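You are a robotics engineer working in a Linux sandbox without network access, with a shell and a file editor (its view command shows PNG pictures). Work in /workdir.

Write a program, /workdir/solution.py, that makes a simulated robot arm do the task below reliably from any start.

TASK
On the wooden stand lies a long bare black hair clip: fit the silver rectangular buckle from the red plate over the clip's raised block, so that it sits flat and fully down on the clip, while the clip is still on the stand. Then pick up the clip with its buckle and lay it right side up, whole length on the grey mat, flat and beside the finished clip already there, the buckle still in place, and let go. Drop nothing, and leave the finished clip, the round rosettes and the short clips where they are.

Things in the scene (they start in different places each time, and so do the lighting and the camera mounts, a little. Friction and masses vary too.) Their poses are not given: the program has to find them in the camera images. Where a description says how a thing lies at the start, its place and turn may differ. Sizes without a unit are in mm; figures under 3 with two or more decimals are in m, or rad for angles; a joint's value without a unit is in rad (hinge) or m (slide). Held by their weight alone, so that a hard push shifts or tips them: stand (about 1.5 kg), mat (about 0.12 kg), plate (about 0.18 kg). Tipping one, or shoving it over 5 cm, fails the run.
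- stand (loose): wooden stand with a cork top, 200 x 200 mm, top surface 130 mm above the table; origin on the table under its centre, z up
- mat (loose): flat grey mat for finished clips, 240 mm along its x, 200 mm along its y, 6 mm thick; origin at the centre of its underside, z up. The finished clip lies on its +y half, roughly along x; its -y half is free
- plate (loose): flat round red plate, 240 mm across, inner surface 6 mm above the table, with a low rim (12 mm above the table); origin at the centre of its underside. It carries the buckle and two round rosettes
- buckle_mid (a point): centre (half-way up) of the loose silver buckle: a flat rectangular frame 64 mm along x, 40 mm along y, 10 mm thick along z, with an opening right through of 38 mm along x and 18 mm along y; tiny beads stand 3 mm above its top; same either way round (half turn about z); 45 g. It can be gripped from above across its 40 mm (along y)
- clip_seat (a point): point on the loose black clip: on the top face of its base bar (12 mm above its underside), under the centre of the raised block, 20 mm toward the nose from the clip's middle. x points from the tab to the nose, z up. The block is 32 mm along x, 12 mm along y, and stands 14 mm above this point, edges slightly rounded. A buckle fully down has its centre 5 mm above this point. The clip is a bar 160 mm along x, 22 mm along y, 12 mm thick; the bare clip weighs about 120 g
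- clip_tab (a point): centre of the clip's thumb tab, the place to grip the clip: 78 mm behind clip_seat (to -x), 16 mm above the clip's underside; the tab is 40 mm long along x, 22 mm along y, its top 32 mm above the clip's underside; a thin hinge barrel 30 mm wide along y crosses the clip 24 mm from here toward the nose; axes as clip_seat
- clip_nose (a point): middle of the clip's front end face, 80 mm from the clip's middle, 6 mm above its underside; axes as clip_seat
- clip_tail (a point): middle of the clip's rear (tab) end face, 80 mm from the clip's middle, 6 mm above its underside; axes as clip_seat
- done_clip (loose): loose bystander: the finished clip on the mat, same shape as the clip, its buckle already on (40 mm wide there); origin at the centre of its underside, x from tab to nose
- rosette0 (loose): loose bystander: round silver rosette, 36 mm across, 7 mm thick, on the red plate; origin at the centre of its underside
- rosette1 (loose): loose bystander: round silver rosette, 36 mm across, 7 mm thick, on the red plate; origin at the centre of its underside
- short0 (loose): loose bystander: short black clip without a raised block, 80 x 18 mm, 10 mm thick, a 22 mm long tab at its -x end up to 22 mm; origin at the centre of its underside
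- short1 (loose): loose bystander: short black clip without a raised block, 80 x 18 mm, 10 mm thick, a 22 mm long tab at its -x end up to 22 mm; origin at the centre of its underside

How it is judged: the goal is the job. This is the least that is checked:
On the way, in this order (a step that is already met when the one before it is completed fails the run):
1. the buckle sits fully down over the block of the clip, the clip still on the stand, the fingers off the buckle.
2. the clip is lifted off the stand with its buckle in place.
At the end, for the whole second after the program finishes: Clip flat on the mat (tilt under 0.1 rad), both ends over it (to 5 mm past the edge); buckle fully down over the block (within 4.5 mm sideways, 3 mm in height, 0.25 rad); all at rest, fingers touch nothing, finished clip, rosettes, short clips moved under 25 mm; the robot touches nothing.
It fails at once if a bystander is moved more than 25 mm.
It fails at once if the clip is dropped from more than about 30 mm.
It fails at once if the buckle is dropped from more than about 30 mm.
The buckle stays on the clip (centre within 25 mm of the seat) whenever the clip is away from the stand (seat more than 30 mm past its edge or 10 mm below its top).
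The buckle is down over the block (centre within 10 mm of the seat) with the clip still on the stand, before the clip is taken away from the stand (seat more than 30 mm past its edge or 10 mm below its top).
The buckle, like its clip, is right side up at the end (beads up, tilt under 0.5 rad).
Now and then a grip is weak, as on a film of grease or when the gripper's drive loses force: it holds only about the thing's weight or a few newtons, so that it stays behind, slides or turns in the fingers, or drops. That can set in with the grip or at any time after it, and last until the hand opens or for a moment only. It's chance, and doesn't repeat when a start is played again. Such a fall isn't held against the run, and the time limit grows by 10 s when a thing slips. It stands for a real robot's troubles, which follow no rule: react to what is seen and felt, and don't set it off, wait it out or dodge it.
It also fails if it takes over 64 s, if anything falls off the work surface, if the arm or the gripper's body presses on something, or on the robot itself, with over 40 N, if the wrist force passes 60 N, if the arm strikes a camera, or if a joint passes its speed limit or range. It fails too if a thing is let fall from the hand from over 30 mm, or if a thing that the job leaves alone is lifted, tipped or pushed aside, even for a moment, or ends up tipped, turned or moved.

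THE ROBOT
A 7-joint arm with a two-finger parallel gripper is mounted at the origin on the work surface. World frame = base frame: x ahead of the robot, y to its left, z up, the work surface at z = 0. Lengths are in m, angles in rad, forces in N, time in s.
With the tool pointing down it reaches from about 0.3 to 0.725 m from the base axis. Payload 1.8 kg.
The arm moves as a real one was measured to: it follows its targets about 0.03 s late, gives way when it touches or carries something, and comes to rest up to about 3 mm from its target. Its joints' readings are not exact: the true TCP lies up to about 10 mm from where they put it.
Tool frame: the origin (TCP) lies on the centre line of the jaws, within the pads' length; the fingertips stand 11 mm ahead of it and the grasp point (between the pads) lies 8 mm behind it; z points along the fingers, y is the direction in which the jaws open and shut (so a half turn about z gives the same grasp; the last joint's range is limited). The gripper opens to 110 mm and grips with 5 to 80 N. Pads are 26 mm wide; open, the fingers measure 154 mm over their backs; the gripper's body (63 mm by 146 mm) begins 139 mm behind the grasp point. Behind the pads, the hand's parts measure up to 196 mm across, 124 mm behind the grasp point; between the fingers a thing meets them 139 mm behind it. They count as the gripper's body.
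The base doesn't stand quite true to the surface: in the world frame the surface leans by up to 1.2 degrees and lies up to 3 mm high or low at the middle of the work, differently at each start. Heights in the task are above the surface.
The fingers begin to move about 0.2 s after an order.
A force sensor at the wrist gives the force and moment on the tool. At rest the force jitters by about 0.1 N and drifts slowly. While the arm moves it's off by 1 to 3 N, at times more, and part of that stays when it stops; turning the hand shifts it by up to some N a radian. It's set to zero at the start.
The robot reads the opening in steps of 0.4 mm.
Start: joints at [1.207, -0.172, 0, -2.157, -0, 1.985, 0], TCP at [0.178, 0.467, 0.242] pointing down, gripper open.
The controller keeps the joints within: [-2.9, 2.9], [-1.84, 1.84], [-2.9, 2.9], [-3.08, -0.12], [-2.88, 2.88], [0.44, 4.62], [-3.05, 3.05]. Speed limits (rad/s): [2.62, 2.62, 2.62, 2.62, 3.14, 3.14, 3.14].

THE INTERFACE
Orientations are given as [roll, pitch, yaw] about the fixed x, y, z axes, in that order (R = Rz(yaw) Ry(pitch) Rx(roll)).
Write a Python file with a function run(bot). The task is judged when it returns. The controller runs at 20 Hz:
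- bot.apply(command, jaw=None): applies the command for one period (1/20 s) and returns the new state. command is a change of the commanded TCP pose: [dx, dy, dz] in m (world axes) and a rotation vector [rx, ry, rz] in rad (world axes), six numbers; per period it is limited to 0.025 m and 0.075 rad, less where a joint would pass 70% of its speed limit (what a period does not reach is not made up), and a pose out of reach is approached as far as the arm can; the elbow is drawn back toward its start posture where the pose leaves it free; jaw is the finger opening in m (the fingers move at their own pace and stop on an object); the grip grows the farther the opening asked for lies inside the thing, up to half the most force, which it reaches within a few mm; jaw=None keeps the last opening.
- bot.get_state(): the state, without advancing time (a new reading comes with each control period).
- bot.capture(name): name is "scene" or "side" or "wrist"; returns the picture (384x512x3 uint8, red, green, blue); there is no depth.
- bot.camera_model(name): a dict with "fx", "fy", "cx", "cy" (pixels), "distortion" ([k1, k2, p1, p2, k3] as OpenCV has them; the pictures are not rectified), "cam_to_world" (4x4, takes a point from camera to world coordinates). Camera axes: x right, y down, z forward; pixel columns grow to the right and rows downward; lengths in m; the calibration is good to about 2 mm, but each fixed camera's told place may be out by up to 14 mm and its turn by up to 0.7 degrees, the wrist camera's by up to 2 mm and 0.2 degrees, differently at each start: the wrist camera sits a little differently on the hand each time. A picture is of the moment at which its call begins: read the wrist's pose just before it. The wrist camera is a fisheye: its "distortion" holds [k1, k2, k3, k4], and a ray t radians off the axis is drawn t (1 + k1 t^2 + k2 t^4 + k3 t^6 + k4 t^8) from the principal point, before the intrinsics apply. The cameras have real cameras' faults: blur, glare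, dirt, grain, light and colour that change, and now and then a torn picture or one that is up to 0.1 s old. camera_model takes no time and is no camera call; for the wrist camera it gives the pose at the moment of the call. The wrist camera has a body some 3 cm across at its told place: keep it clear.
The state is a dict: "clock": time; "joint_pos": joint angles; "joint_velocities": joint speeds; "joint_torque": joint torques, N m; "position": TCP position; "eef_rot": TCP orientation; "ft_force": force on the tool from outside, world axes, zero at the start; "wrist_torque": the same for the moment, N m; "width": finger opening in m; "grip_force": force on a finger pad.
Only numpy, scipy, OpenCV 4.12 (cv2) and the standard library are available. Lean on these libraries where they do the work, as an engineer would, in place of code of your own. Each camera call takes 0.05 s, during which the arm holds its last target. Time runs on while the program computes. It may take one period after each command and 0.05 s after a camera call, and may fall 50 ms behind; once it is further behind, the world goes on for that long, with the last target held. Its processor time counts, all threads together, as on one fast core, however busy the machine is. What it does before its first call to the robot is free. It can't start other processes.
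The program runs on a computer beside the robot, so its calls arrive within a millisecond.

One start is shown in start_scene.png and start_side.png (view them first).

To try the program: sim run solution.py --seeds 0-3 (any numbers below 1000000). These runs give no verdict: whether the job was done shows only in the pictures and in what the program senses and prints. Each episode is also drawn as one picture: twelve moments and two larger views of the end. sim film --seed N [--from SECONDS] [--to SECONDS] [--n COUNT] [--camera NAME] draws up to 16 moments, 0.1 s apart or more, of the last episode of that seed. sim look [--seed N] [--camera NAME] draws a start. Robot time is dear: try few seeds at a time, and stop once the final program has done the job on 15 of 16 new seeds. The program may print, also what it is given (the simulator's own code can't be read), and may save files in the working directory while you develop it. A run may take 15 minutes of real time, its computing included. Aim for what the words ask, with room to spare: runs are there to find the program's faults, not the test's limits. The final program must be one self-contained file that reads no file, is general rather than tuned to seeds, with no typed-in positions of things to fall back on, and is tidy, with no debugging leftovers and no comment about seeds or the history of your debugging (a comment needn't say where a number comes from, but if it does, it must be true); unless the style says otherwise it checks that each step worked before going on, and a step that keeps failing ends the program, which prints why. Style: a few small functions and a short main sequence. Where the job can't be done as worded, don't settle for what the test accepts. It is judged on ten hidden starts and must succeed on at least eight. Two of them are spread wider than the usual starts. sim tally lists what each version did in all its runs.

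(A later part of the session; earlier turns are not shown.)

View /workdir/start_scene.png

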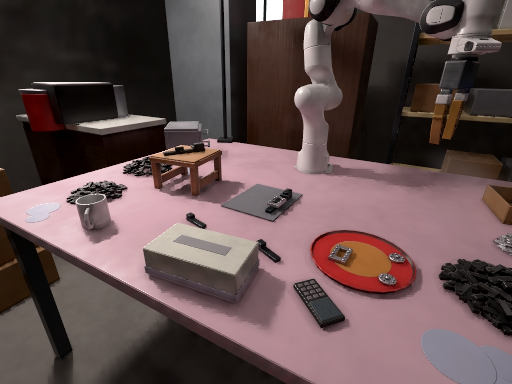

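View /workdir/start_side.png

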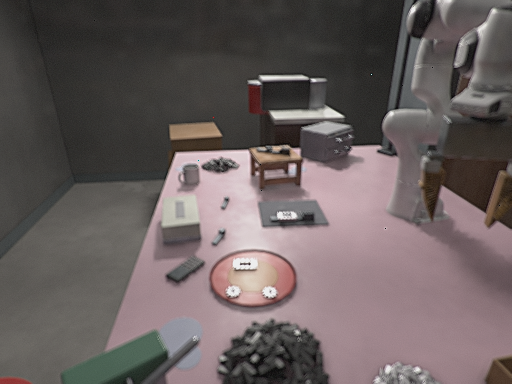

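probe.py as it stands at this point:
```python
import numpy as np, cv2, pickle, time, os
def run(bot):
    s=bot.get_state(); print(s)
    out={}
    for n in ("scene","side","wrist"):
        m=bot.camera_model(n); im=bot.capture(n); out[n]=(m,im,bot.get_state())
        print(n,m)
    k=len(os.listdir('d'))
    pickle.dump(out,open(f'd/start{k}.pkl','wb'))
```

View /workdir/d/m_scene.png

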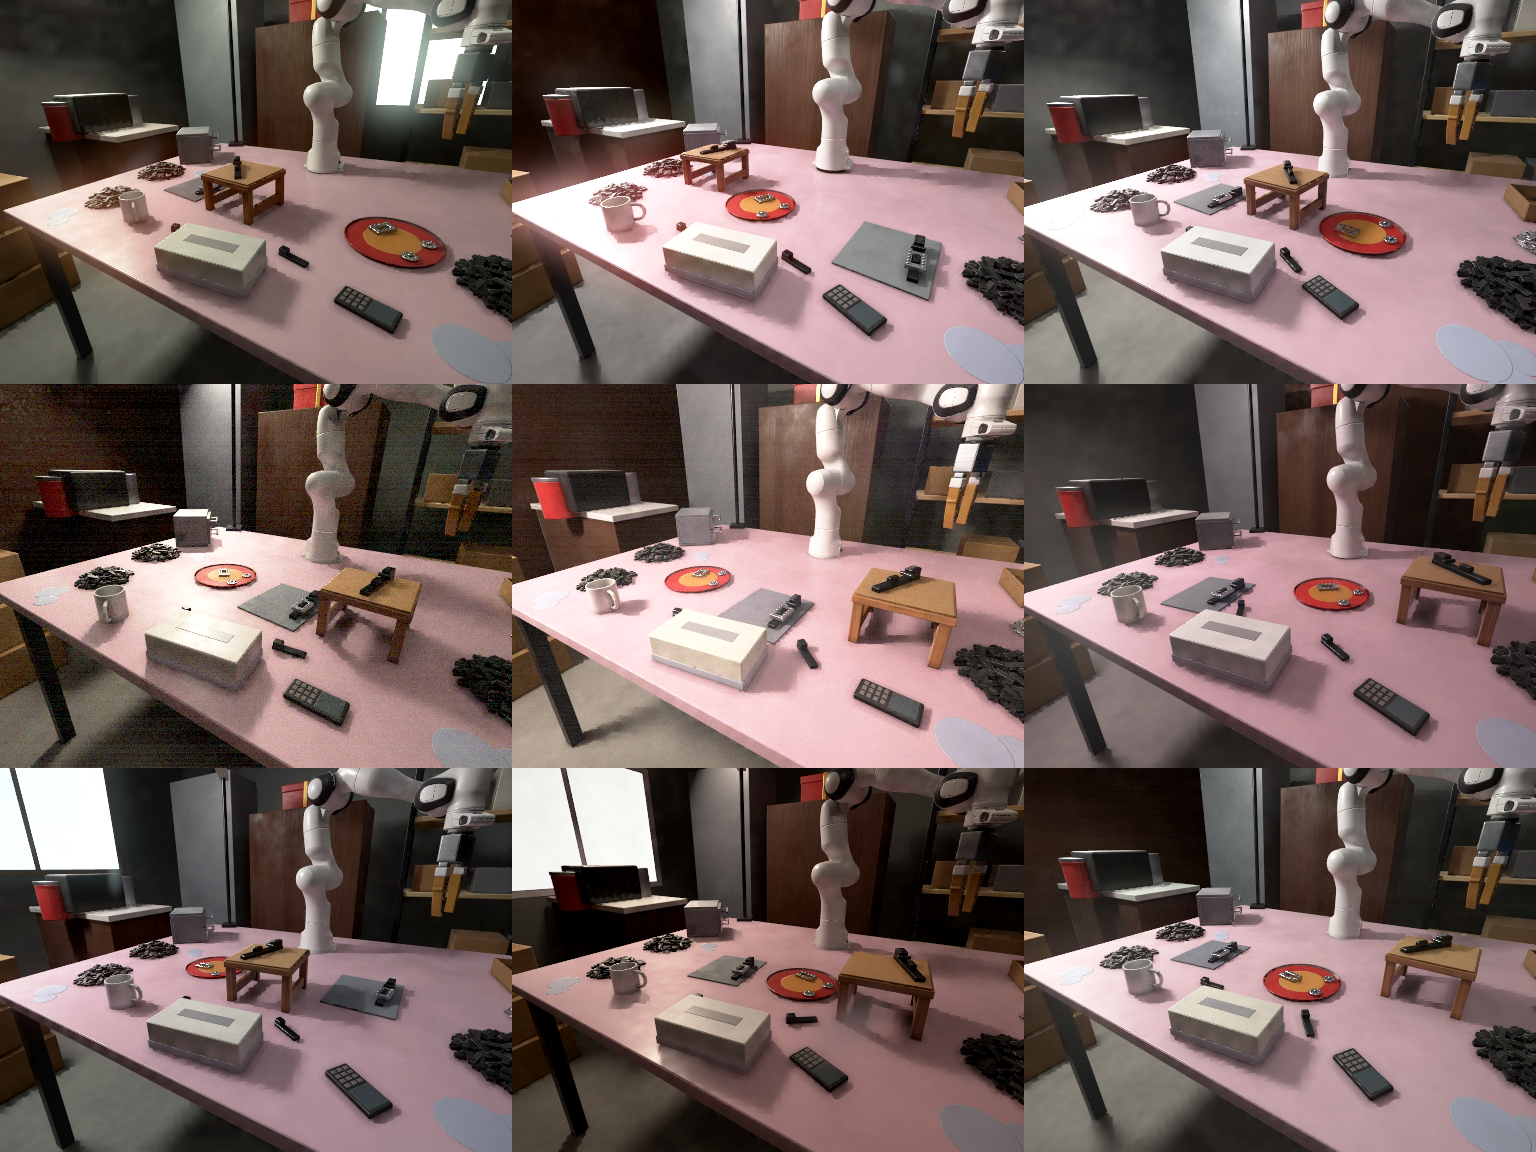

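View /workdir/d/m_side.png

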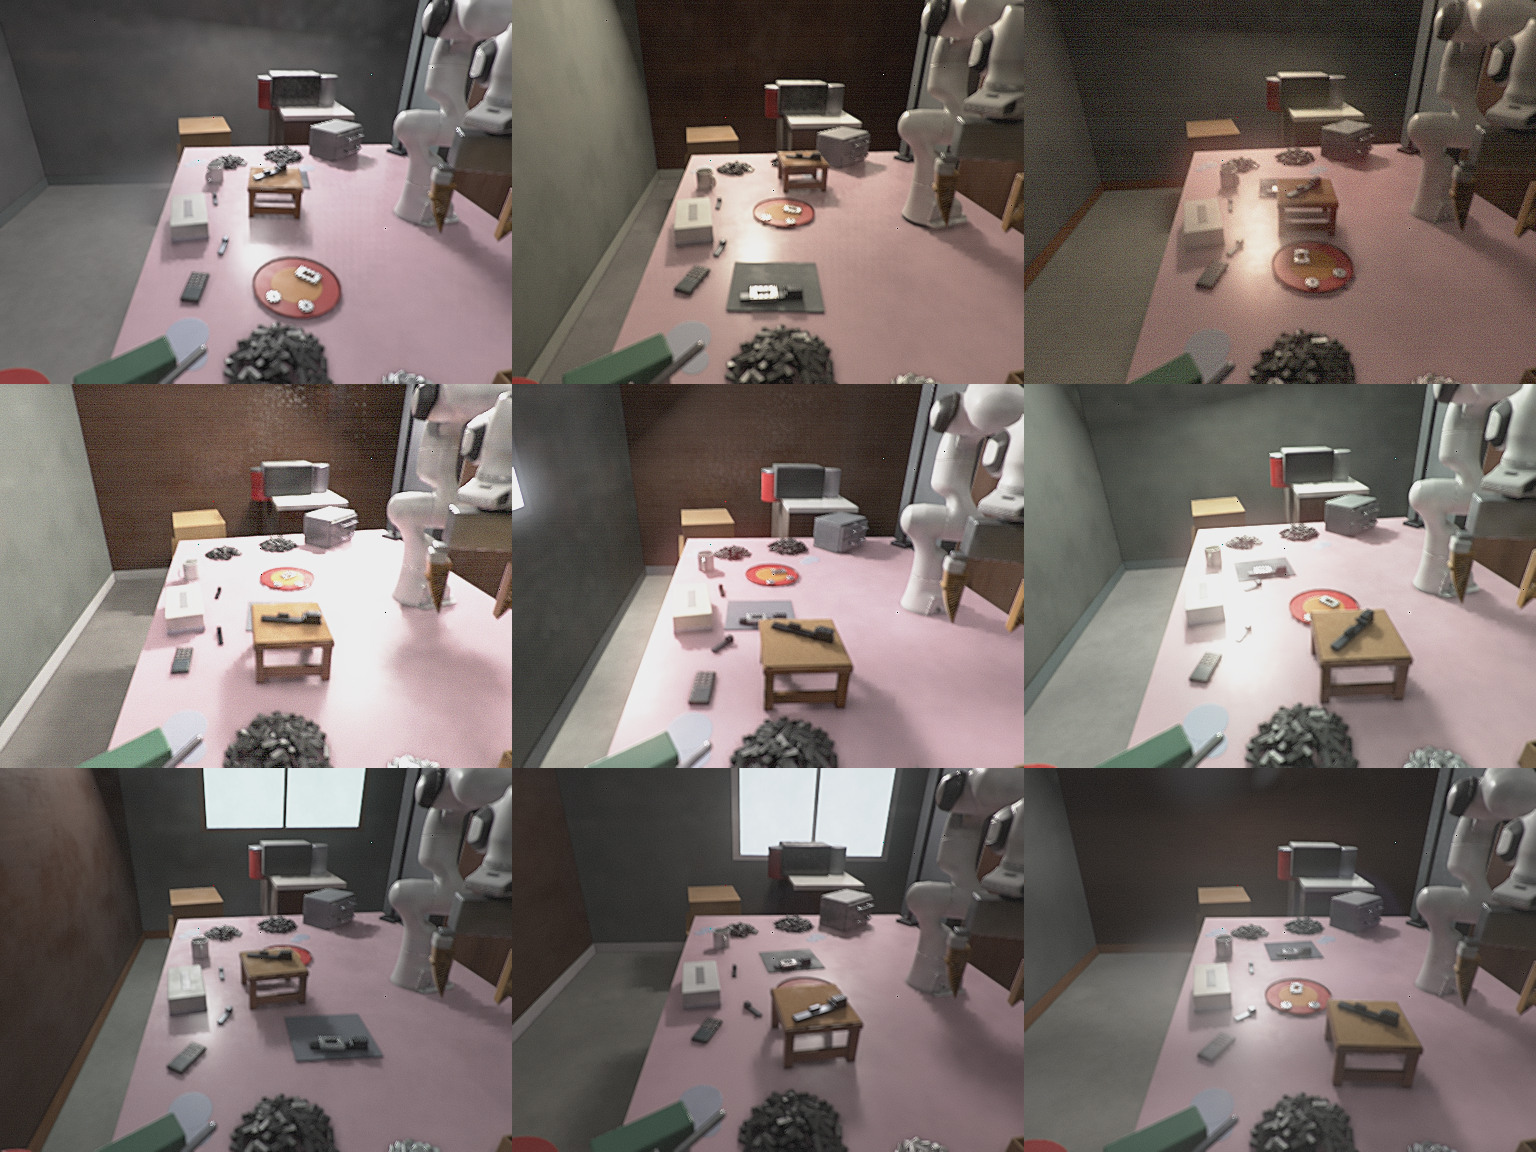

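```bash
cd /workdir; cat > probe.py <<'E'
import numpy as np, cv2, pickle, time, os
from scipy.spatial.transform import Rotation as Rot
def down(y): return Rot.from_euler('xyz',[np.pi,0,y])
def run(bot):
    s=bot.get_state(); cmd=[s['position'].copy(),Rot.from_euler('xyz',s['eef_rot'])]
    out=[];log=[]
    def move(p,yaw,jaw=None):
        p0,R0=cmd; d=np.array(p)-p0; rv=(down(yaw)*R0.inv()).as_rotvec()
        n=int(max(np.linalg.norm(d)/0.02,np.linalg.norm(rv)/0.06,4)*1.5)+1
        u=np.linspace(0,1,n+1); u=np.diff(u*u*(3-2*u))
        for k in u: log.append(bot.apply(np.r_[d*k,rv*k],jaw))
        cmd[:]=[np.array(p),down(yaw)]
        for k in range(8): log.append(bot.apply(np.zeros(6),jaw))
        print(p,[np.round((l['position']-p)*1e3,1).tolist() for l in log[-9::2]],np.round(log[-1]['eef_rot'],4),log[-1]['ft_force'].round(2),log[-1]['clock'])
    def shot(t,n='wrist'):
        s=bot.get_state();m=bot.camera_model(n); im=bot.capture(n); out.append((t,m,im,s))
    shot('scene','scene');shot('side','side')
    move([0.45,0,0.42],0); shot('survey');shot('survey');shot('scene','scene');shot('side','side')
    for y in (0.3,0,-0.3):
        move([0.47,y,0.22],0); shot('slot');shot('slot')
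    move([0.47,y,0.22],0,0.04); move([0.47,y,0.22],0,0.04);shot('j40')
    move([0.47,y,0.22],0,0.0); move([0.47,y,0.22],0,0.0);shot('j0')
    print([round(l['width'],4) for l in log[-60:]])
    k=len(os.listdir('d'))
    pickle.dump((out,log),open(f'd/p{k}_{int(time.time()*1000)%100000}.pkl','wb'))
E
sim run probe.py --seeds 2-5; ls d pics
```

```text
seed 2: ran (12.45 s)
  peaks (forces smoothed over 0.04 s; joint_speed as a share of its limit): {'wrist_N': 3.01, 'joint_speed': 0.26}
  printed:
    [0.45, 0, 0.42] [[1.2, -1.2, -0.5], [0.9, -0.7, -0.1], [0.4, 0.8, 0.5], [0.2, 0.3, 0.5], [0.1, -0.4, 0.1]] [ 3.1398e+00 -1.4000e-03 -2.3000e-03] [-1.84 -1.35 -0.27] 2.65
    [0.47, 0.3, 0.22] [[-0.7, 1.6, -2.2], [0.1, 1.8, -1.5], [0.8, 0.9, -0.1], [0.4, 0.7, -0.1], [0.3, 0.9, -0.1]] [-3.14e+00 -8.00e-04 -2.00e-03] [-1.85 -1.13  0.05] 4.65
    [0.47, 0, 0.22] [[0.2, -2.0, 0.0], [0.2, -1.3, 0.1], [0.1, 1.3, 0.2], [-0.0, 0.4, 0.2], [-0.0, -1.0, 0.3]] [ 3.1386e+00  8.0000e-04 -2.2000e-03] [-1.63 -1.66 -0.15] 6.3
    [0.47, -0.3, 0.22] [[-0.8, -3.1, -0.7], [-0.1, -2.2, -0.4], [1.5, 0.8, -0.3], [1.1, 0.2, -0.3], [0.4, -1.0, -0.3]] [ 3.1389e+00 -7.0000e-04 -2.7000e-03] [-2.33 -1.64  0.02] 7.95
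    [0.47, -0.3, 0.22] [[0.8, -0.3, -0.5], [1.0, -0.0, -0.5], [1.0, -0.0, -0.5], [0.9, -0.1, -0.5], [0.9, -0.1, -0.5]] [ 3.1403e+00 -1.3000e-03 -8.0000e-04] [-1.93 -1.21  0.01] 8.8
    [0.47, -0.3, 0.22] [[1.0, 0.1, -0.5], [1.1, 0.1, -0.5], [1.1, 0.1, -0.5], [1.1, 0.1, -0.5], [1.1, 0.2, -0.5]] [ 3.1413e+00 -1.9000e-03 -6.0000e-04] [-1.91 -1.14 -0.01] 9.55
    [0.47, -0.3, 0.22] [[1.1, 0.2, -0.5], [1.1, 0.3, -0.5], [1.2, 0.3, -0.5], [1.2, 0.3, -0.5], [1.2, 0.3, -0.5]] [-3.1411e+00 -2.3000e-03 -4.0000e-04] [-2.04 -1.21 -0.05] 10.35
    [0.47, -0.3, 0.22] [[1.2, 0.4, -0.5], [1.2, 0.4, -0.5], [1.2, 0.4, -0.5], [1.2, 0.4, -0.5], [1.2, 0.4, -0.5]] [-3.1409e+00 -2.5000e-03 -1.0000e-04] [-1.94 -1.15 -0.07] 11.1
    [0.1104, 0.1104, 0.1104, 0.1104, 0.1013, 0.0846, 0.065, 0.049, 0.0432, 0.041, 0.0403, 0.0403, 0.0399, 0.0399, 0.0399, 0.0399, 0.0399, 0.0399, 0.0399, 0.0399, 0.0399, 0.0399, 0.0399, 0.0399, 0.0399, 0.0399, 0.0399, 0.0399, 0.0399, 0.0399, 0.0399, 0.0399, 0.0399, 0.0399, 0.0309, 0.0145, 0.0051, 0.0018, 0.0007, 0.0004, 0.0004, 0.0004, 0.0004, 0.0004, 0.0004, 0.0004, 0.0004, 0.0004, 0.0004, 0.0004, 0.0004, 0.0004, 0.0004, 0.0004, 0.0004, 0.0004, 0.0004, 0.0004, 0.0004, 0.0004]
seed 3: ran (12.45 s)
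  peaks (forces smoothed over 0.04 s; joint_speed as a share of its limit): {'wrist_N': 3.02, 'joint_speed': 0.26}
  printed:
    [0.45, 0, 0.42] [[1.1, -1.2, -0.5], [0.9, -0.7, -0.1], [0.3, 0.9, 0.5], [0.1, 0.3, 0.5], [0.0, -0.4, 0.1]] [ 3.1398e+00 -1.4000e-03 -2.1000e-03] [ 0.55 -1.87 -0.45] 2.65
    [0.47, 0.3, 0.22] [[-0.8, 1.7, -2.2], [0.0, 1.8, -1.5], [0.8, 0.9, -0.1], [0.4, 0.8, -0.1], [0.3, 0.9, -0.1]] [-3.1401e+00 -8.0000e-04 -1.7000e-03] [ 0.21 -1.75 -0.11] 4.65
    [0.47, 0, 0.22] [[0.1, -1.9, 0.0], [0.1, -1.3, 0.1], [0.0, 1.4, 0.2], [-0.1, 0.4, 0.3], [-0.1, -0.9, 0.3]] [ 3.1386e+00  7.0000e-04 -2.0000e-03] [ 0.29 -2.29 -0.05] 6.3
    [0.47, -0.3, 0.22] [[-0.8, -3.1, -0.7], [-0.1, -2.2, -0.4], [1.5, 0.8, -0.2], [1.1, 0.2, -0.3], [0.3, -1.0, -0.3]] [ 3.1389e+00 -7.0000e-04 -2.5000e-03] [-0.07 -2.19 -0.06] 7.95
    [0.47, -0.3, 0.22] [[0.7, -0.3, -0.5], [0.9, -0.0, -0.5], [0.9, -0.0, -0.5], [0.8, -0.1, -0.5], [0.9, -0.0, -0.5]] [ 3.1402e+00 -1.3000e-03 -6.0000e-04] [ 0.22 -1.72 -0.25] 8.8
    [0.47, -0.3, 0.22] [[0.9, 0.1, -0.5], [1.0, 0.1, -0.5], [1.0, 0.2, -0.5], [1.0, 0.2, -0.5], [1.0, 0.2, -0.5]] [ 3.1412e+00 -1.9000e-03 -4.0000e-04] [ 0.16 -1.8  -0.15] 9.55
    [0.47, -0.3, 0.22] [[1.1, 0.3, -0.5], [1.1, 0.3, -0.5], [1.1, 0.3, -0.5], [1.1, 0.3, -0.5], [1.1, 0.3, -0.5]] [-3.1412e+00 -2.4000e-03 -3.0000e-04] [ 0.23 -1.84 -0.17] 10.35
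    [0.47, -0.3, 0.22] [[1.2, 0.4, -0.5], [1.2, 0.4, -0.5], [1.2, 0.4, -0.5], [1.2, 0.4, -0.5], [1.2, 0.4, -0.5]] [-3.141e+00 -2.600e-03  0.000e+00] [ 0.32 -1.82 -0.11] 11.1
    [0.1104, 0.1104, 0.1104, 0.1104, 0.1013, 0.0846, 0.065, 0.049, 0.0432, 0.041, 0.0403, 0.0403, 0.0399, 0.0399, 0.0399, 0.0399, 0.0399, 0.0399, 0.0399, 0.0399, 0.0399, 0.0399, 0.0399, 0.0399, 0.0399, 0.0399, 0.0399, 0.0399, 0.0399, 0.0399, 0.0399, 0.0399, 0.0399, 0.0399, 0.0309, 0.0145, 0.0051, 0.0018, 0.0007, 0.0004, 0.0004, 0.0004, 0.0004, 0.0004, 0.0004, 0.0004, 0.0004, 0.0004, 0.0004, 0.0004, 0.0004, 0.0004, 0.0004, 0.0004, 0.0004, 0.0004, 0.0004, 0.0004, 0.0004, 0.0004]
seed 4: ran (12.45 s)
  peaks (forces smoothed over 0.04 s; joint_speed as a share of its limit): {'wrist_N': 3.01, 'joint_speed': 0.26}
  printed:
    [0.45, 0, 0.42] [[1.2, -1.3, -0.5], [1.0, -0.7, -0.1], [0.4, 0.8, 0.5], [0.2, 0.3, 0.5], [0.1, -0.4, 0.2]] [ 3.1399e+00 -1.4000e-03 -2.4000e-03] [0.03 4.32 0.09] 2.65
    [0.47, 0.3, 0.22] [[-0.7, 1.7, -2.2], [0.1, 1.8, -1.5], [0.8, 0.9, -0.1], [0.4, 0.7, -0.1], [0.4, 0.9, -0.1]] [-3.14e+00 -8.00e-04 -2.10e-03] [ 0.07  4.67 -0.16] 4.65
    [0.47, 0, 0.22] [[0.2, -2.0, 0.0], [0.2, -1.3, 0.1], [0.1, 1.3, 0.2], [0.0, 0.3, 0.2], [-0.0, -1.0, 0.3]] [ 3.1386e+00  8.0000e-04 -2.3000e-03] [0.06 4.04 0.06] 6.3
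    [0.47, -0.3, 0.22] [[-0.8, -3.1, -0.7], [-0.0, -2.2, -0.4], [1.6, 0.8, -0.2], [1.2, 0.2, -0.3], [0.4, -1.0, -0.3]] [ 3.1389e+00 -7.0000e-04 -2.8000e-03] [-0.22  4.55 -0.09] 7.95
    [0.47, -0.3, 0.22] [[0.8, -0.4, -0.5], [1.0, -0.0, -0.5], [1.0, -0.0, -0.5], [0.9, -0.1, -0.5], [1.0, -0.1, -0.5]] [ 3.1403e+00 -1.4000e-03 -9.0000e-04] [ 0.24  4.59 -0.04] 8.8
    [0.47, -0.3, 0.22] [[1.0, 0.0, -0.5], [1.1, 0.1, -0.5], [1.1, 0.1, -0.5], [1.1, 0.1, -0.5], [1.1, 0.2, -0.5]] [ 3.1413e+00 -1.9000e-03 -6.0000e-04] [0.17 4.44 0.09] 9.55
    [0.47, -0.3, 0.22] [[1.1, 0.2, -0.5], [1.2, 0.3, -0.5], [1.2, 0.3, -0.5], [1.2, 0.3, -0.5], [1.2, 0.3, -0.5]] [-3.1411e+00 -2.4000e-03 -5.0000e-04] [ 0.15  4.48 -0.15] 10.35
    [0.47, -0.3, 0.22] [[1.2, 0.4, -0.5], [1.3, 0.4, -0.5], [1.2, 0.4, -0.5], [1.3, 0.4, -0.5], [1.2, 0.4, -0.5]] [-3.1409e+00 -2.5000e-03 -1.0000e-04] [-0.03  4.46 -0.04] 11.1
    [0.1104, 0.1104, 0.1104, 0.1104, 0.1013, 0.0846, 0.065, 0.049, 0.0432, 0.041, 0.0403, 0.0403, 0.0399, 0.0399, 0.0399, 0.0399, 0.0399, 0.0399, 0.0399, 0.0399, 0.0399, 0.0399, 0.0399, 0.0399, 0.0399, 0.0399, 0.0399, 0.0399, 0.0399, 0.0399, 0.0399, 0.0399, 0.0399, 0.0399, 0.0309, 0.0145, 0.0051, 0.0018, 0.0007, 0.0004, 0.0004, 0.0004, 0.0004, 0.0004, 0.0004, 0.0004, 0.0004, 0.0004, 0.0004, 0.0004, 0.0004, 0.0004, 0.0004, 0.0004, 0.0004, 0.0004, 0.0004, 0.0004, 0.0004, 0.0004]
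seed 5: ran (12.45 s)
  peaks (forces smoothed over 0.04 s; joint_speed as a share of its limit): {'wrist_N': 3.01, 'joint_speed': 0.26}
  printed:
    [0.45, 0, 0.42] [[1.2, -1.2, -0.5], [1.0, -0.7, -0.1], [0.4, 0.8, 0.5], [0.2, 0.3, 0.5], [0.1, -0.4, 0.2]] [ 3.1398e+00 -1.5000e-03 -2.3000e-03] [ 3.48 -1.41  0.19] 2.65
    [0.47, 0.3, 0.22] [[-0.7, 1.7, -2.2], [0.1, 1.8, -1.5], [0.8, 0.9, -0.1], [0.4, 0.7, -0.1], [0.4, 0.9, -0.1]] [-3.1401e+00 -8.0000e-04 -2.0000e-03] [ 3.57 -0.98 -0.15] 4.65
    [0.47, 0, 0.22] [[0.2, -1.9, 0.0], [0.2, -1.3, 0.1], [0.1, 1.3, 0.2], [0.0, 0.4, 0.3], [-0.0, -0.9, 0.3]] [ 3.1386e+00  7.0000e-04 -2.2000e-03] [ 3.36 -1.49 -0.13] 6.3
    [0.47, -0.3, 0.22] [[-0.8, -3.1, -0.7], [-0.0, -2.2, -0.4], [1.6, 0.8, -0.2], [1.2, 0.2, -0.3], [0.4, -1.0, -0.3]] [ 3.1389e+00 -8.0000e-04 -2.8000e-03] [ 3.26 -1.49 -0.03] 7.95
    [0.47, -0.3, 0.22] [[0.8, -0.3, -0.5], [1.0, -0.0, -0.5], [1.0, -0.0, -0.5], [0.9, -0.1, -0.5], [1.0, -0.1, -0.5]] [ 3.1403e+00 -1.4000e-03 -9.0000e-04] [ 3.62 -0.94  0.04] 8.8
    [0.47, -0.3, 0.22] [[1.0, 0.1, -0.5], [1.1, 0.1, -0.5], [1.1, 0.1, -0.5], [1.1, 0.2, -0.5], [1.1, 0.2, -0.5]] [ 3.1413e+00 -2.0000e-03 -6.0000e-04] [ 3.37 -0.98  0.08] 9.55
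    [0.47, -0.3, 0.22] [[1.2, 0.3, -0.5], [1.2, 0.3, -0.5], [1.2, 0.3, -0.5], [1.2, 0.3, -0.5], [1.2, 0.4, -0.5]] [-3.1412e+00 -2.4000e-03 -4.0000e-04] [ 3.44 -0.97  0.13] 10.35
    [0.47, -0.3, 0.22] [[1.2, 0.4, -0.5], [1.2, 0.4, -0.5], [1.2, 0.4, -0.5], [1.2, 0.4, -0.5], [1.3, 0.4, -0.5]] [-3.1409e+00 -2.6000e-03 -1.0000e-04] [ 3.52 -1.01  0.06] 11.1
    [0.1104, 0.1104, 0.1104, 0.1104, 0.1013, 0.0846, 0.065, 0.049, 0.0432, 0.041, 0.0403, 0.0403, 0.0399, 0.0399, 0.0399, 0.0399, 0.0399, 0.0399, 0.0399, 0.0399, 0.0399, 0.0399, 0.0399, 0.0399, 0.0399, 0.0399, 0.0399, 0.0399, 0.0399, 0.0399, 0.0399, 0.0399, 0.0399, 0.0399, 0.0309, 0.0145, 0.0051, 0.0018, 0.0007, 0.0004, 0.0004, 0.0004, 0.0004, 0.0004, 0.0004, 0.0004, 0.0004, 0.0004, 0.0004, 0.0004, 0.0004, 0.0004, 0.0004, 0.0004, 0.0004, 0.0004, 0.0004, 0.0004, 0.0004, 0.0004]
seed 2 drawn, picture: /workdir/pics/film_5_2.png
seed 3 drawn, picture: /workdir/pics/film_5_3.png
seed 4 drawn, picture: /workdir/pics/film_5_4.png
seed 5 drawn, picture: /workdir/pics/film_5_5.png
4 run
d:
m_scene.png
m_side.png
p3_27672.pkl
p4_27681.pkl
p5_27864.pkl
p6_27878.pkl
start0.pkl

pics:
film_5_2.png
film_5_3.png
film_5_4.png
film_5_5.png
look_1.png
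look_10.png
look_11.png
look_12.png
look_13.png
look_14.png
look_15.png
look_16.png
look_17.png
look_18.png
look_19.png
look_2.png
look_3.png
look_4.png
look_5.png
look_6.png
look_7.png
look_8.png
look_9.png
```

```bash
cd /workdir; python3 -c "
import cv2,numpy as np,pickle,glob
rows=[]
for f in sorted(glob.glob('d/p*.pkl')):
    o,l=pickle.load(open(f,'rb'))
    rows.append(np.hstack([o[i][2][...,::-1] for i in (2,6,8,10)]))
cv2.imwrite('d/m.png',np.vstack(rows))
o,l=pickle.load(open(sorted(glob.glob('d/p*.pkl'))[1],'rb'))
cv2.imwrite('d/m2.png',cv2.resize(np.vstack([np.hstack([o[i][2][60:320,100:420,::-1] for i in r]) for r in ((6,8),(12,13))]),None,fx=2.5,fy=2.5,interpolation=cv2.INTER_CUBIC))
from scipy.spatial.transform import Rotation as R
for f in sorted(glob.glob('d/p*.pkl')):
    o,l=pickle.load(open(f,'rb'))
    t,m,im,s=o[6]; Rr=R.from_euler('xyz',s['eef_rot']).as_matrix(); T=m['cam_to_world']
    print(Rr.T@(T[:3,3]-s['position']),R.from_matrix(Rr.T@T[:3,:3]).as_euler('xyz',True),m['fx'],m['cx'],m['distortion'])
"
```

View /workdir/d/m.png

View /workdir/d/m2.png

```text
[ 0.06846852 -0.02192172 -0.21214129] [-11.88582058   0.09133351  89.9801272 ] 240.3232 260.12080000000003 [-0.02517  0.00395 -0.00415  0.00069]
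[ 0.068465   -0.02193252 -0.21214575] [-11.88596902   0.09068902  89.97950548] 240.3232 260.12080000000003 [-0.02517  0.00395 -0.00415  0.00069]
[ 0.06845961 -0.0219396  -0.21216837] [-1.18849124e+01  8.88669850e-02  8.99804513e+01] 240.3232 260.12080000000003 [-0.02517  0.00395 -0.00415  0.00069]
[ 0.06845433 -0.02193929 -0.21215296] [-11.88621134   0.09084373  89.97755327] 240.3232 260.12080000000003 [-0.02517  0.00395 -0.00415  0.00069]
```

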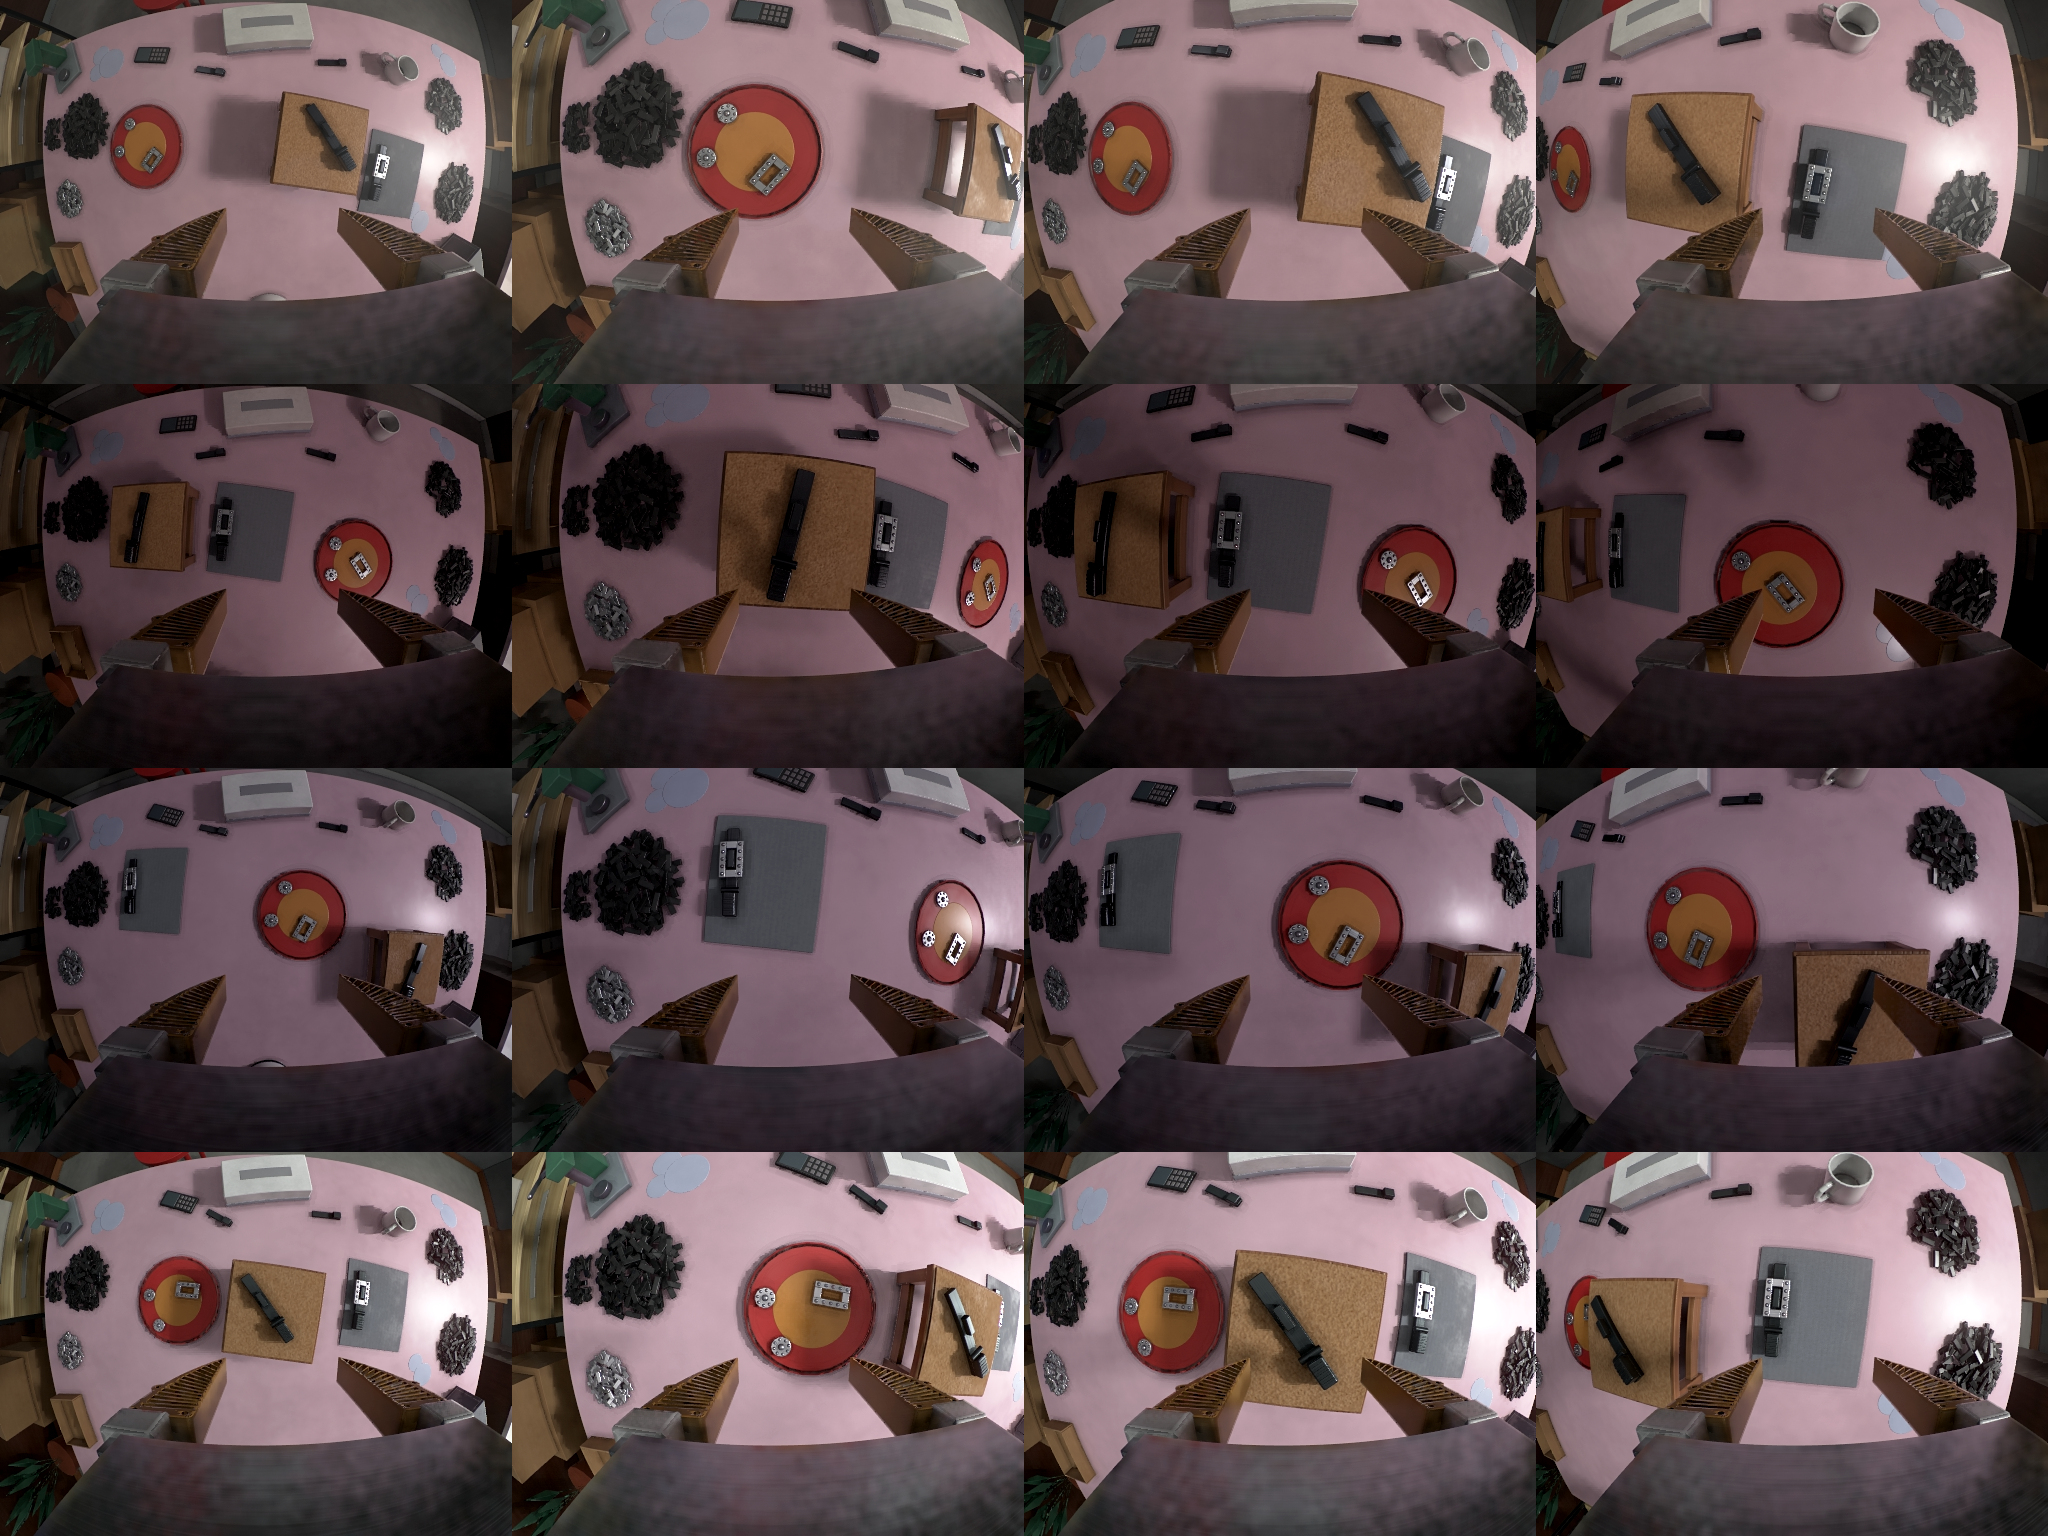

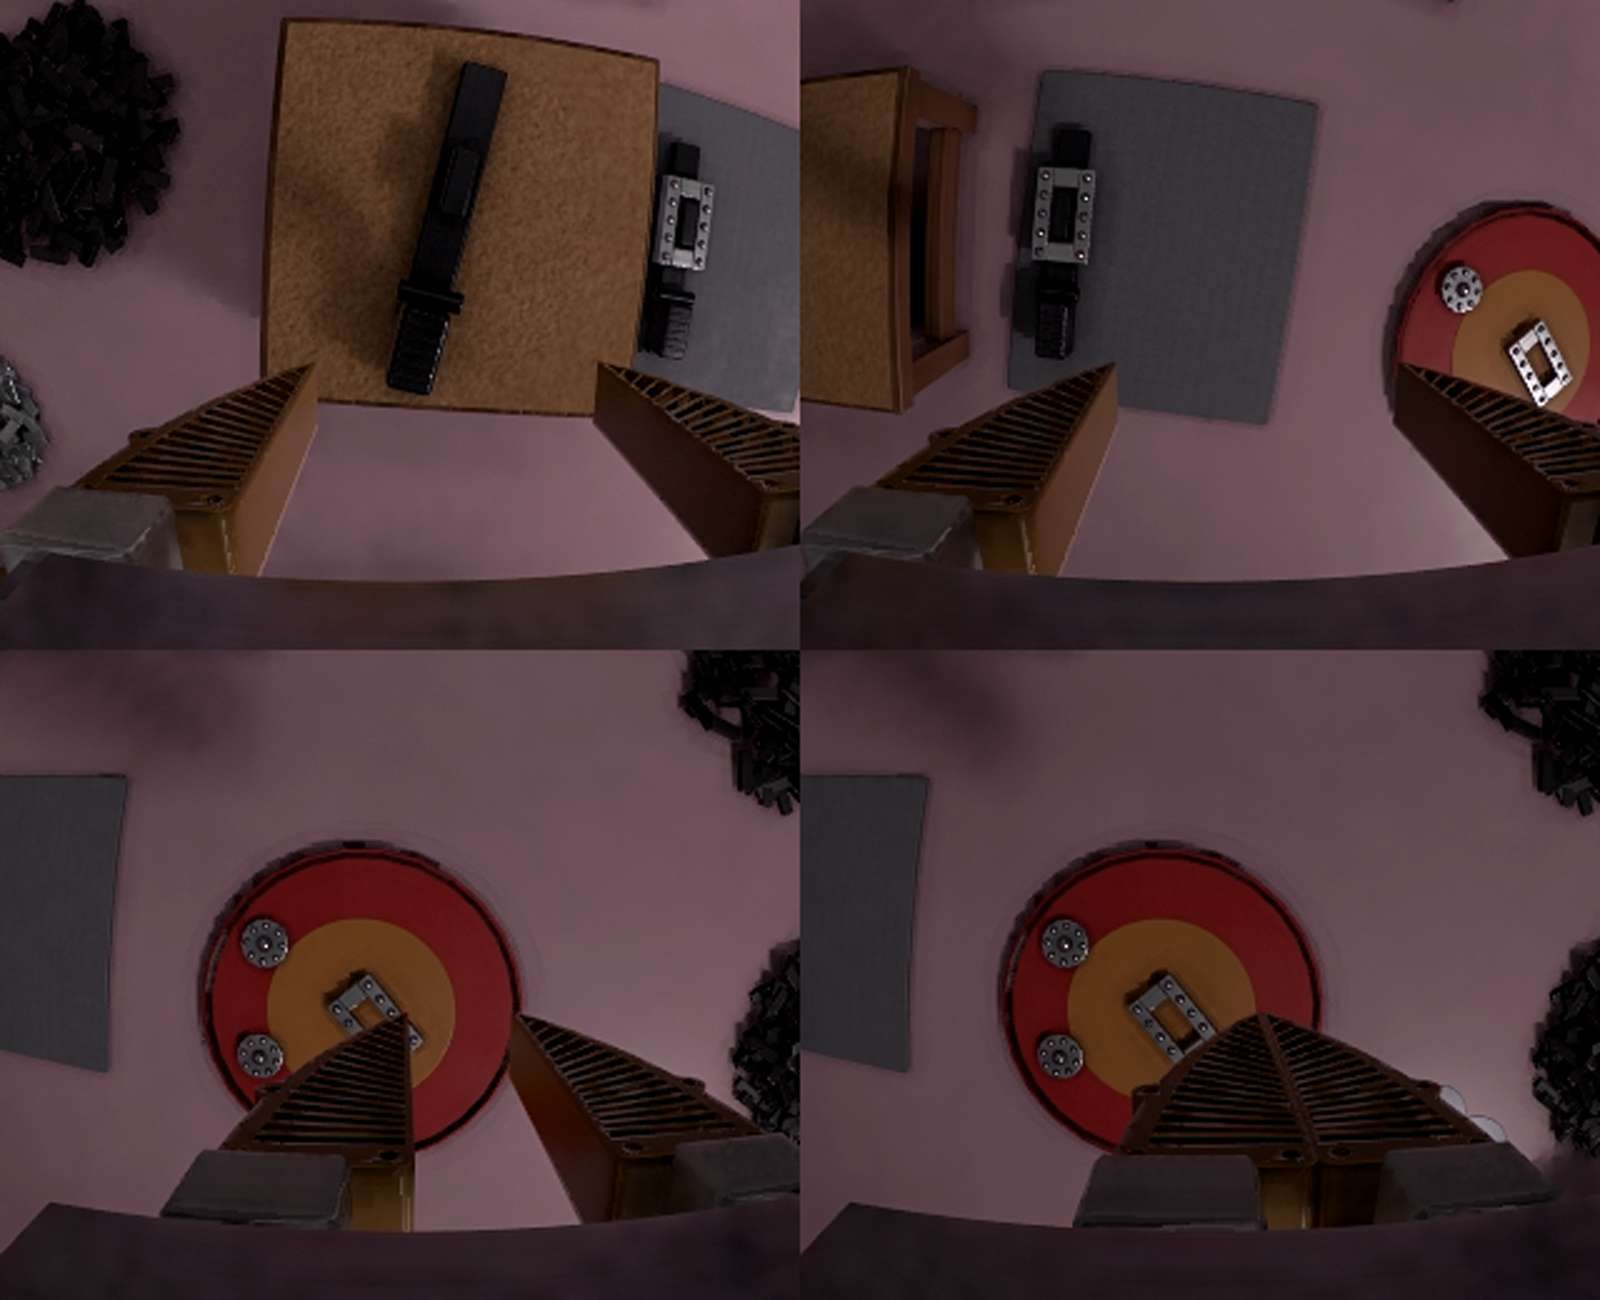

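```bash
cd /workdir; cat > v1.py <<'E'
import cv2,numpy as np,pickle,glob
rows=[]
fs=sorted(glob.glob('d/p*.pkl'))
for f,i,(x,y) in ((fs[0],8,(300,75)),(fs[1],6,(220,80)),(fs[3],8,(200,110)),(fs[3],6,(240,90))):
    o,l=pickle.load(open(f,'rb'))
    im=o[i][2][y:y+140,x:x+120].astype(np.float32)
    R,G,B=im[...,0],im[...,1],im[...,2]
    g=lambda a:np.dstack([np.clip(a,0,255)]*3)
    c=[255*(im[...,::-1]/255)**0.6,g((R-B)*2+40),g((R-B)/(R+B+20)*400+40)]
    rows.append(cv2.resize(np.vstack(c),None,fx=3.6,fy=3.6,interpolation=cv2.INTER_NEAREST))
cv2.imwrite('d/m.png',np.hstack(rows))
for f in fs:
    o,l=pickle.load(open(f,'rb'))
    print(np.abs(o[6][2].astype(float)-o[7][2]).mean(), np.std([s['wrist_torque'] for s in l[-30:]],0), np.std([s['ft_force'] for s in l[-30:]],0), l[-1]['grip_force'])
np.set_printoptions(precision=3,suppress=True,linewidth=150)
for s in l[40:125:2]: print(round(s['clock'],2),s['position'],s['ft_force'],s['wrist_torque'])
E
python3 v1.py
```

View /workdir/d/m.png

```text
3.2428741455078125 [0.00778583 0.00902052 0.01044824] [0.05801352 0.0544865  0.07451296] 0.0
1.0335659450954862 [0.00860729 0.00874878 0.00907938] [0.05052042 0.06721827 0.0736296 ] 0.0
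0.4817454020182292 [0.01026941 0.00858028 0.0083001 ] [0.07491654 0.05998065 0.08097589] 0.0
0.6967434353298612 [0.00664604 0.01171595 0.01041195] [0.07356314 0.09216747 0.07073449] 0.0
2.15 [0.448 0.003 0.418] [-0.028  4.753  0.506] [ 0.057 -0.084 -0.041]
2.25 [ 0.451 -0.001  0.42 ] [0.516 3.329 0.17 ] [ 0.03  -0.114 -0.042]
2.35 [ 0.451 -0.001  0.42 ] [ 0.395  4.338 -0.335] [ 0.122 -0.025 -0.036]
2.45 [0.45  0.001 0.421] [-0.039  4.946  0.315] [ 0.218 -0.028 -0.037]
2.55 [0.45 0.   0.42] [-0.094  4.521 -0.098] [ 0.172 -0.024 -0.031]
2.65 [ 0.45 -0.    0.42] [0.025 4.315 0.089] [ 0.134 -0.02  -0.048]
2.95 [0.45  0.001 0.42 ] [-0.054  4.048  0.901] [-0.021 -0.037 -0.046]
3.05 [0.45  0.01  0.415] [-0.36   2.079  0.198] [-0.097 -0.    -0.047]
3.15 [0.451 0.029 0.402] [-0.047  3.658  1.813] [ 0.05  -0.034 -0.046]
3.25 [0.453 0.053 0.386] [ 0.835  4.808 -0.358] [ 0.118 -0.049 -0.031]
3.35 [0.455 0.079 0.367] [1.527 4.525 0.947] [ 0.065 -0.049 -0.029]
3.45 [0.456 0.11  0.348] [2.363 2.995 0.635] [ 0.1   -0.038 -0.039]
3.55 [0.458 0.142 0.326] [0.181 4.004 0.669] [ 0.163 -0.035 -0.067]
3.65 [0.46  0.174 0.304] [-0.907  5.552 -2.61 ] [ 0.186 -0.027 -0.042]
3.75 [0.462 0.205 0.282] [0.359 4.306 0.39 ] [ 0.195 -0.041 -0.056]
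3.85 [0.464 0.234 0.263] [-0.705  4.595  0.549] [ 0.235 -0.043 -0.05 ]
3.95 [0.466 0.259 0.245] [-1.067  4.827 -1.34 ] [ 0.272 -0.019 -0.04 ]
4.05 [0.467 0.28  0.232] [-0.548  5.472 -2.307] [ 0.308 -0.062 -0.055]
4.15 [0.469 0.295 0.222] [-0.478  4.701 -1.057] [ 0.344 -0.052 -0.046]
4.25 [0.469 0.302 0.218] [ 0.098  5.741 -1.649] [ 0.36  -0.04  -0.054]
4.35 [0.47  0.302 0.218] [-0.008  4.559 -0.528] [ 0.196 -0.044 -0.05 ]
4.45 [0.471 0.301 0.22 ] [0.132 4.129 0.293] [ 0.136 -0.066 -0.043]
4.55 [0.47  0.301 0.22 ] [ 0.165  4.722 -0.2  ] [ 0.181 -0.045 -0.034]
4.65 [0.47  0.301 0.22 ] [ 0.067  4.672 -0.156] [ 0.18  -0.027 -0.044]
4.85 [0.471 0.299 0.22 ] [0.516 6.721 0.832] [ 0.418 -0.048 -0.058]
4.95 [0.471 0.287 0.219] [-0.841  8.227 -0.412] [ 0.568 -0.028 -0.045]
5.05 [0.471 0.26  0.22 ] [ 0.613  7.725 -1.34 ] [ 0.367 -0.056 -0.019]
5.15 [0.472 0.226 0.221] [0.309 7.024 0.137] [ 0.219 -0.084 -0.054]
5.25 [0.471 0.189 0.221] [ 1.625  4.982 -0.999] [ 0.236 -0.018 -0.056]
5.35 [0.471 0.15  0.22 ] [-1.631  4.839 -0.813] [ 0.236 -0.031 -0.047]
5.45 [0.471 0.111 0.22 ] [-0.78   3.86  -1.442] [ 0.149 -0.056 -0.038]
5.55 [0.47  0.073 0.221] [ 0.357  4.05  -0.736] [ 0.061 -0.031 -0.039]
5.65 [0.47  0.041 0.221] [0.413 4.583 0.275] [ 0.016 -0.031 -0.052]
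5.75 [0.47  0.017 0.22 ] [1.136 3.15  0.896] [-0.019 -0.045 -0.034]
5.85 [0.47  0.001 0.22 ] [-0.619  2.355 -0.273] [-0.098 -0.05  -0.036]
5.95 [ 0.47  -0.003  0.22 ] [-0.052  2.845 -0.228] [-0.053 -0.041 -0.044]
6.05 [0.47 0.   0.22] [ 0.418  5.273 -0.279] [ 0.251 -0.042 -0.037]
6.15 [0.47  0.001 0.22 ] [ 0.184  5.209 -0.412] [ 0.244 -0.031 -0.042]
6.25 [ 0.47  -0.001  0.22 ] [-0.054  4.107 -0.02 ] [ 0.126 -0.049 -0.052]
6.45 [ 0.47 -0.    0.22] [ 0.118  5.203 -0.095] [ 0.28  -0.028 -0.037]
6.55 [ 0.47  -0.006  0.22 ] [1.016 7.566 0.134] [ 0.527 -0.021 -0.037]
6.65 [ 0.47  -0.025  0.22 ] [0.3   6.756 0.054] [ 0.465 -0.07  -0.029]
6.75 [ 0.469 -0.057  0.22 ] [-1.393  5.628  0.161] [ 0.233 -0.027 -0.028]
[ WARN:0@0.055] global loadsave.cpp:1063 imwrite_ Unsupported depth image for selected encoder is fallbacked to CV_8U.
```

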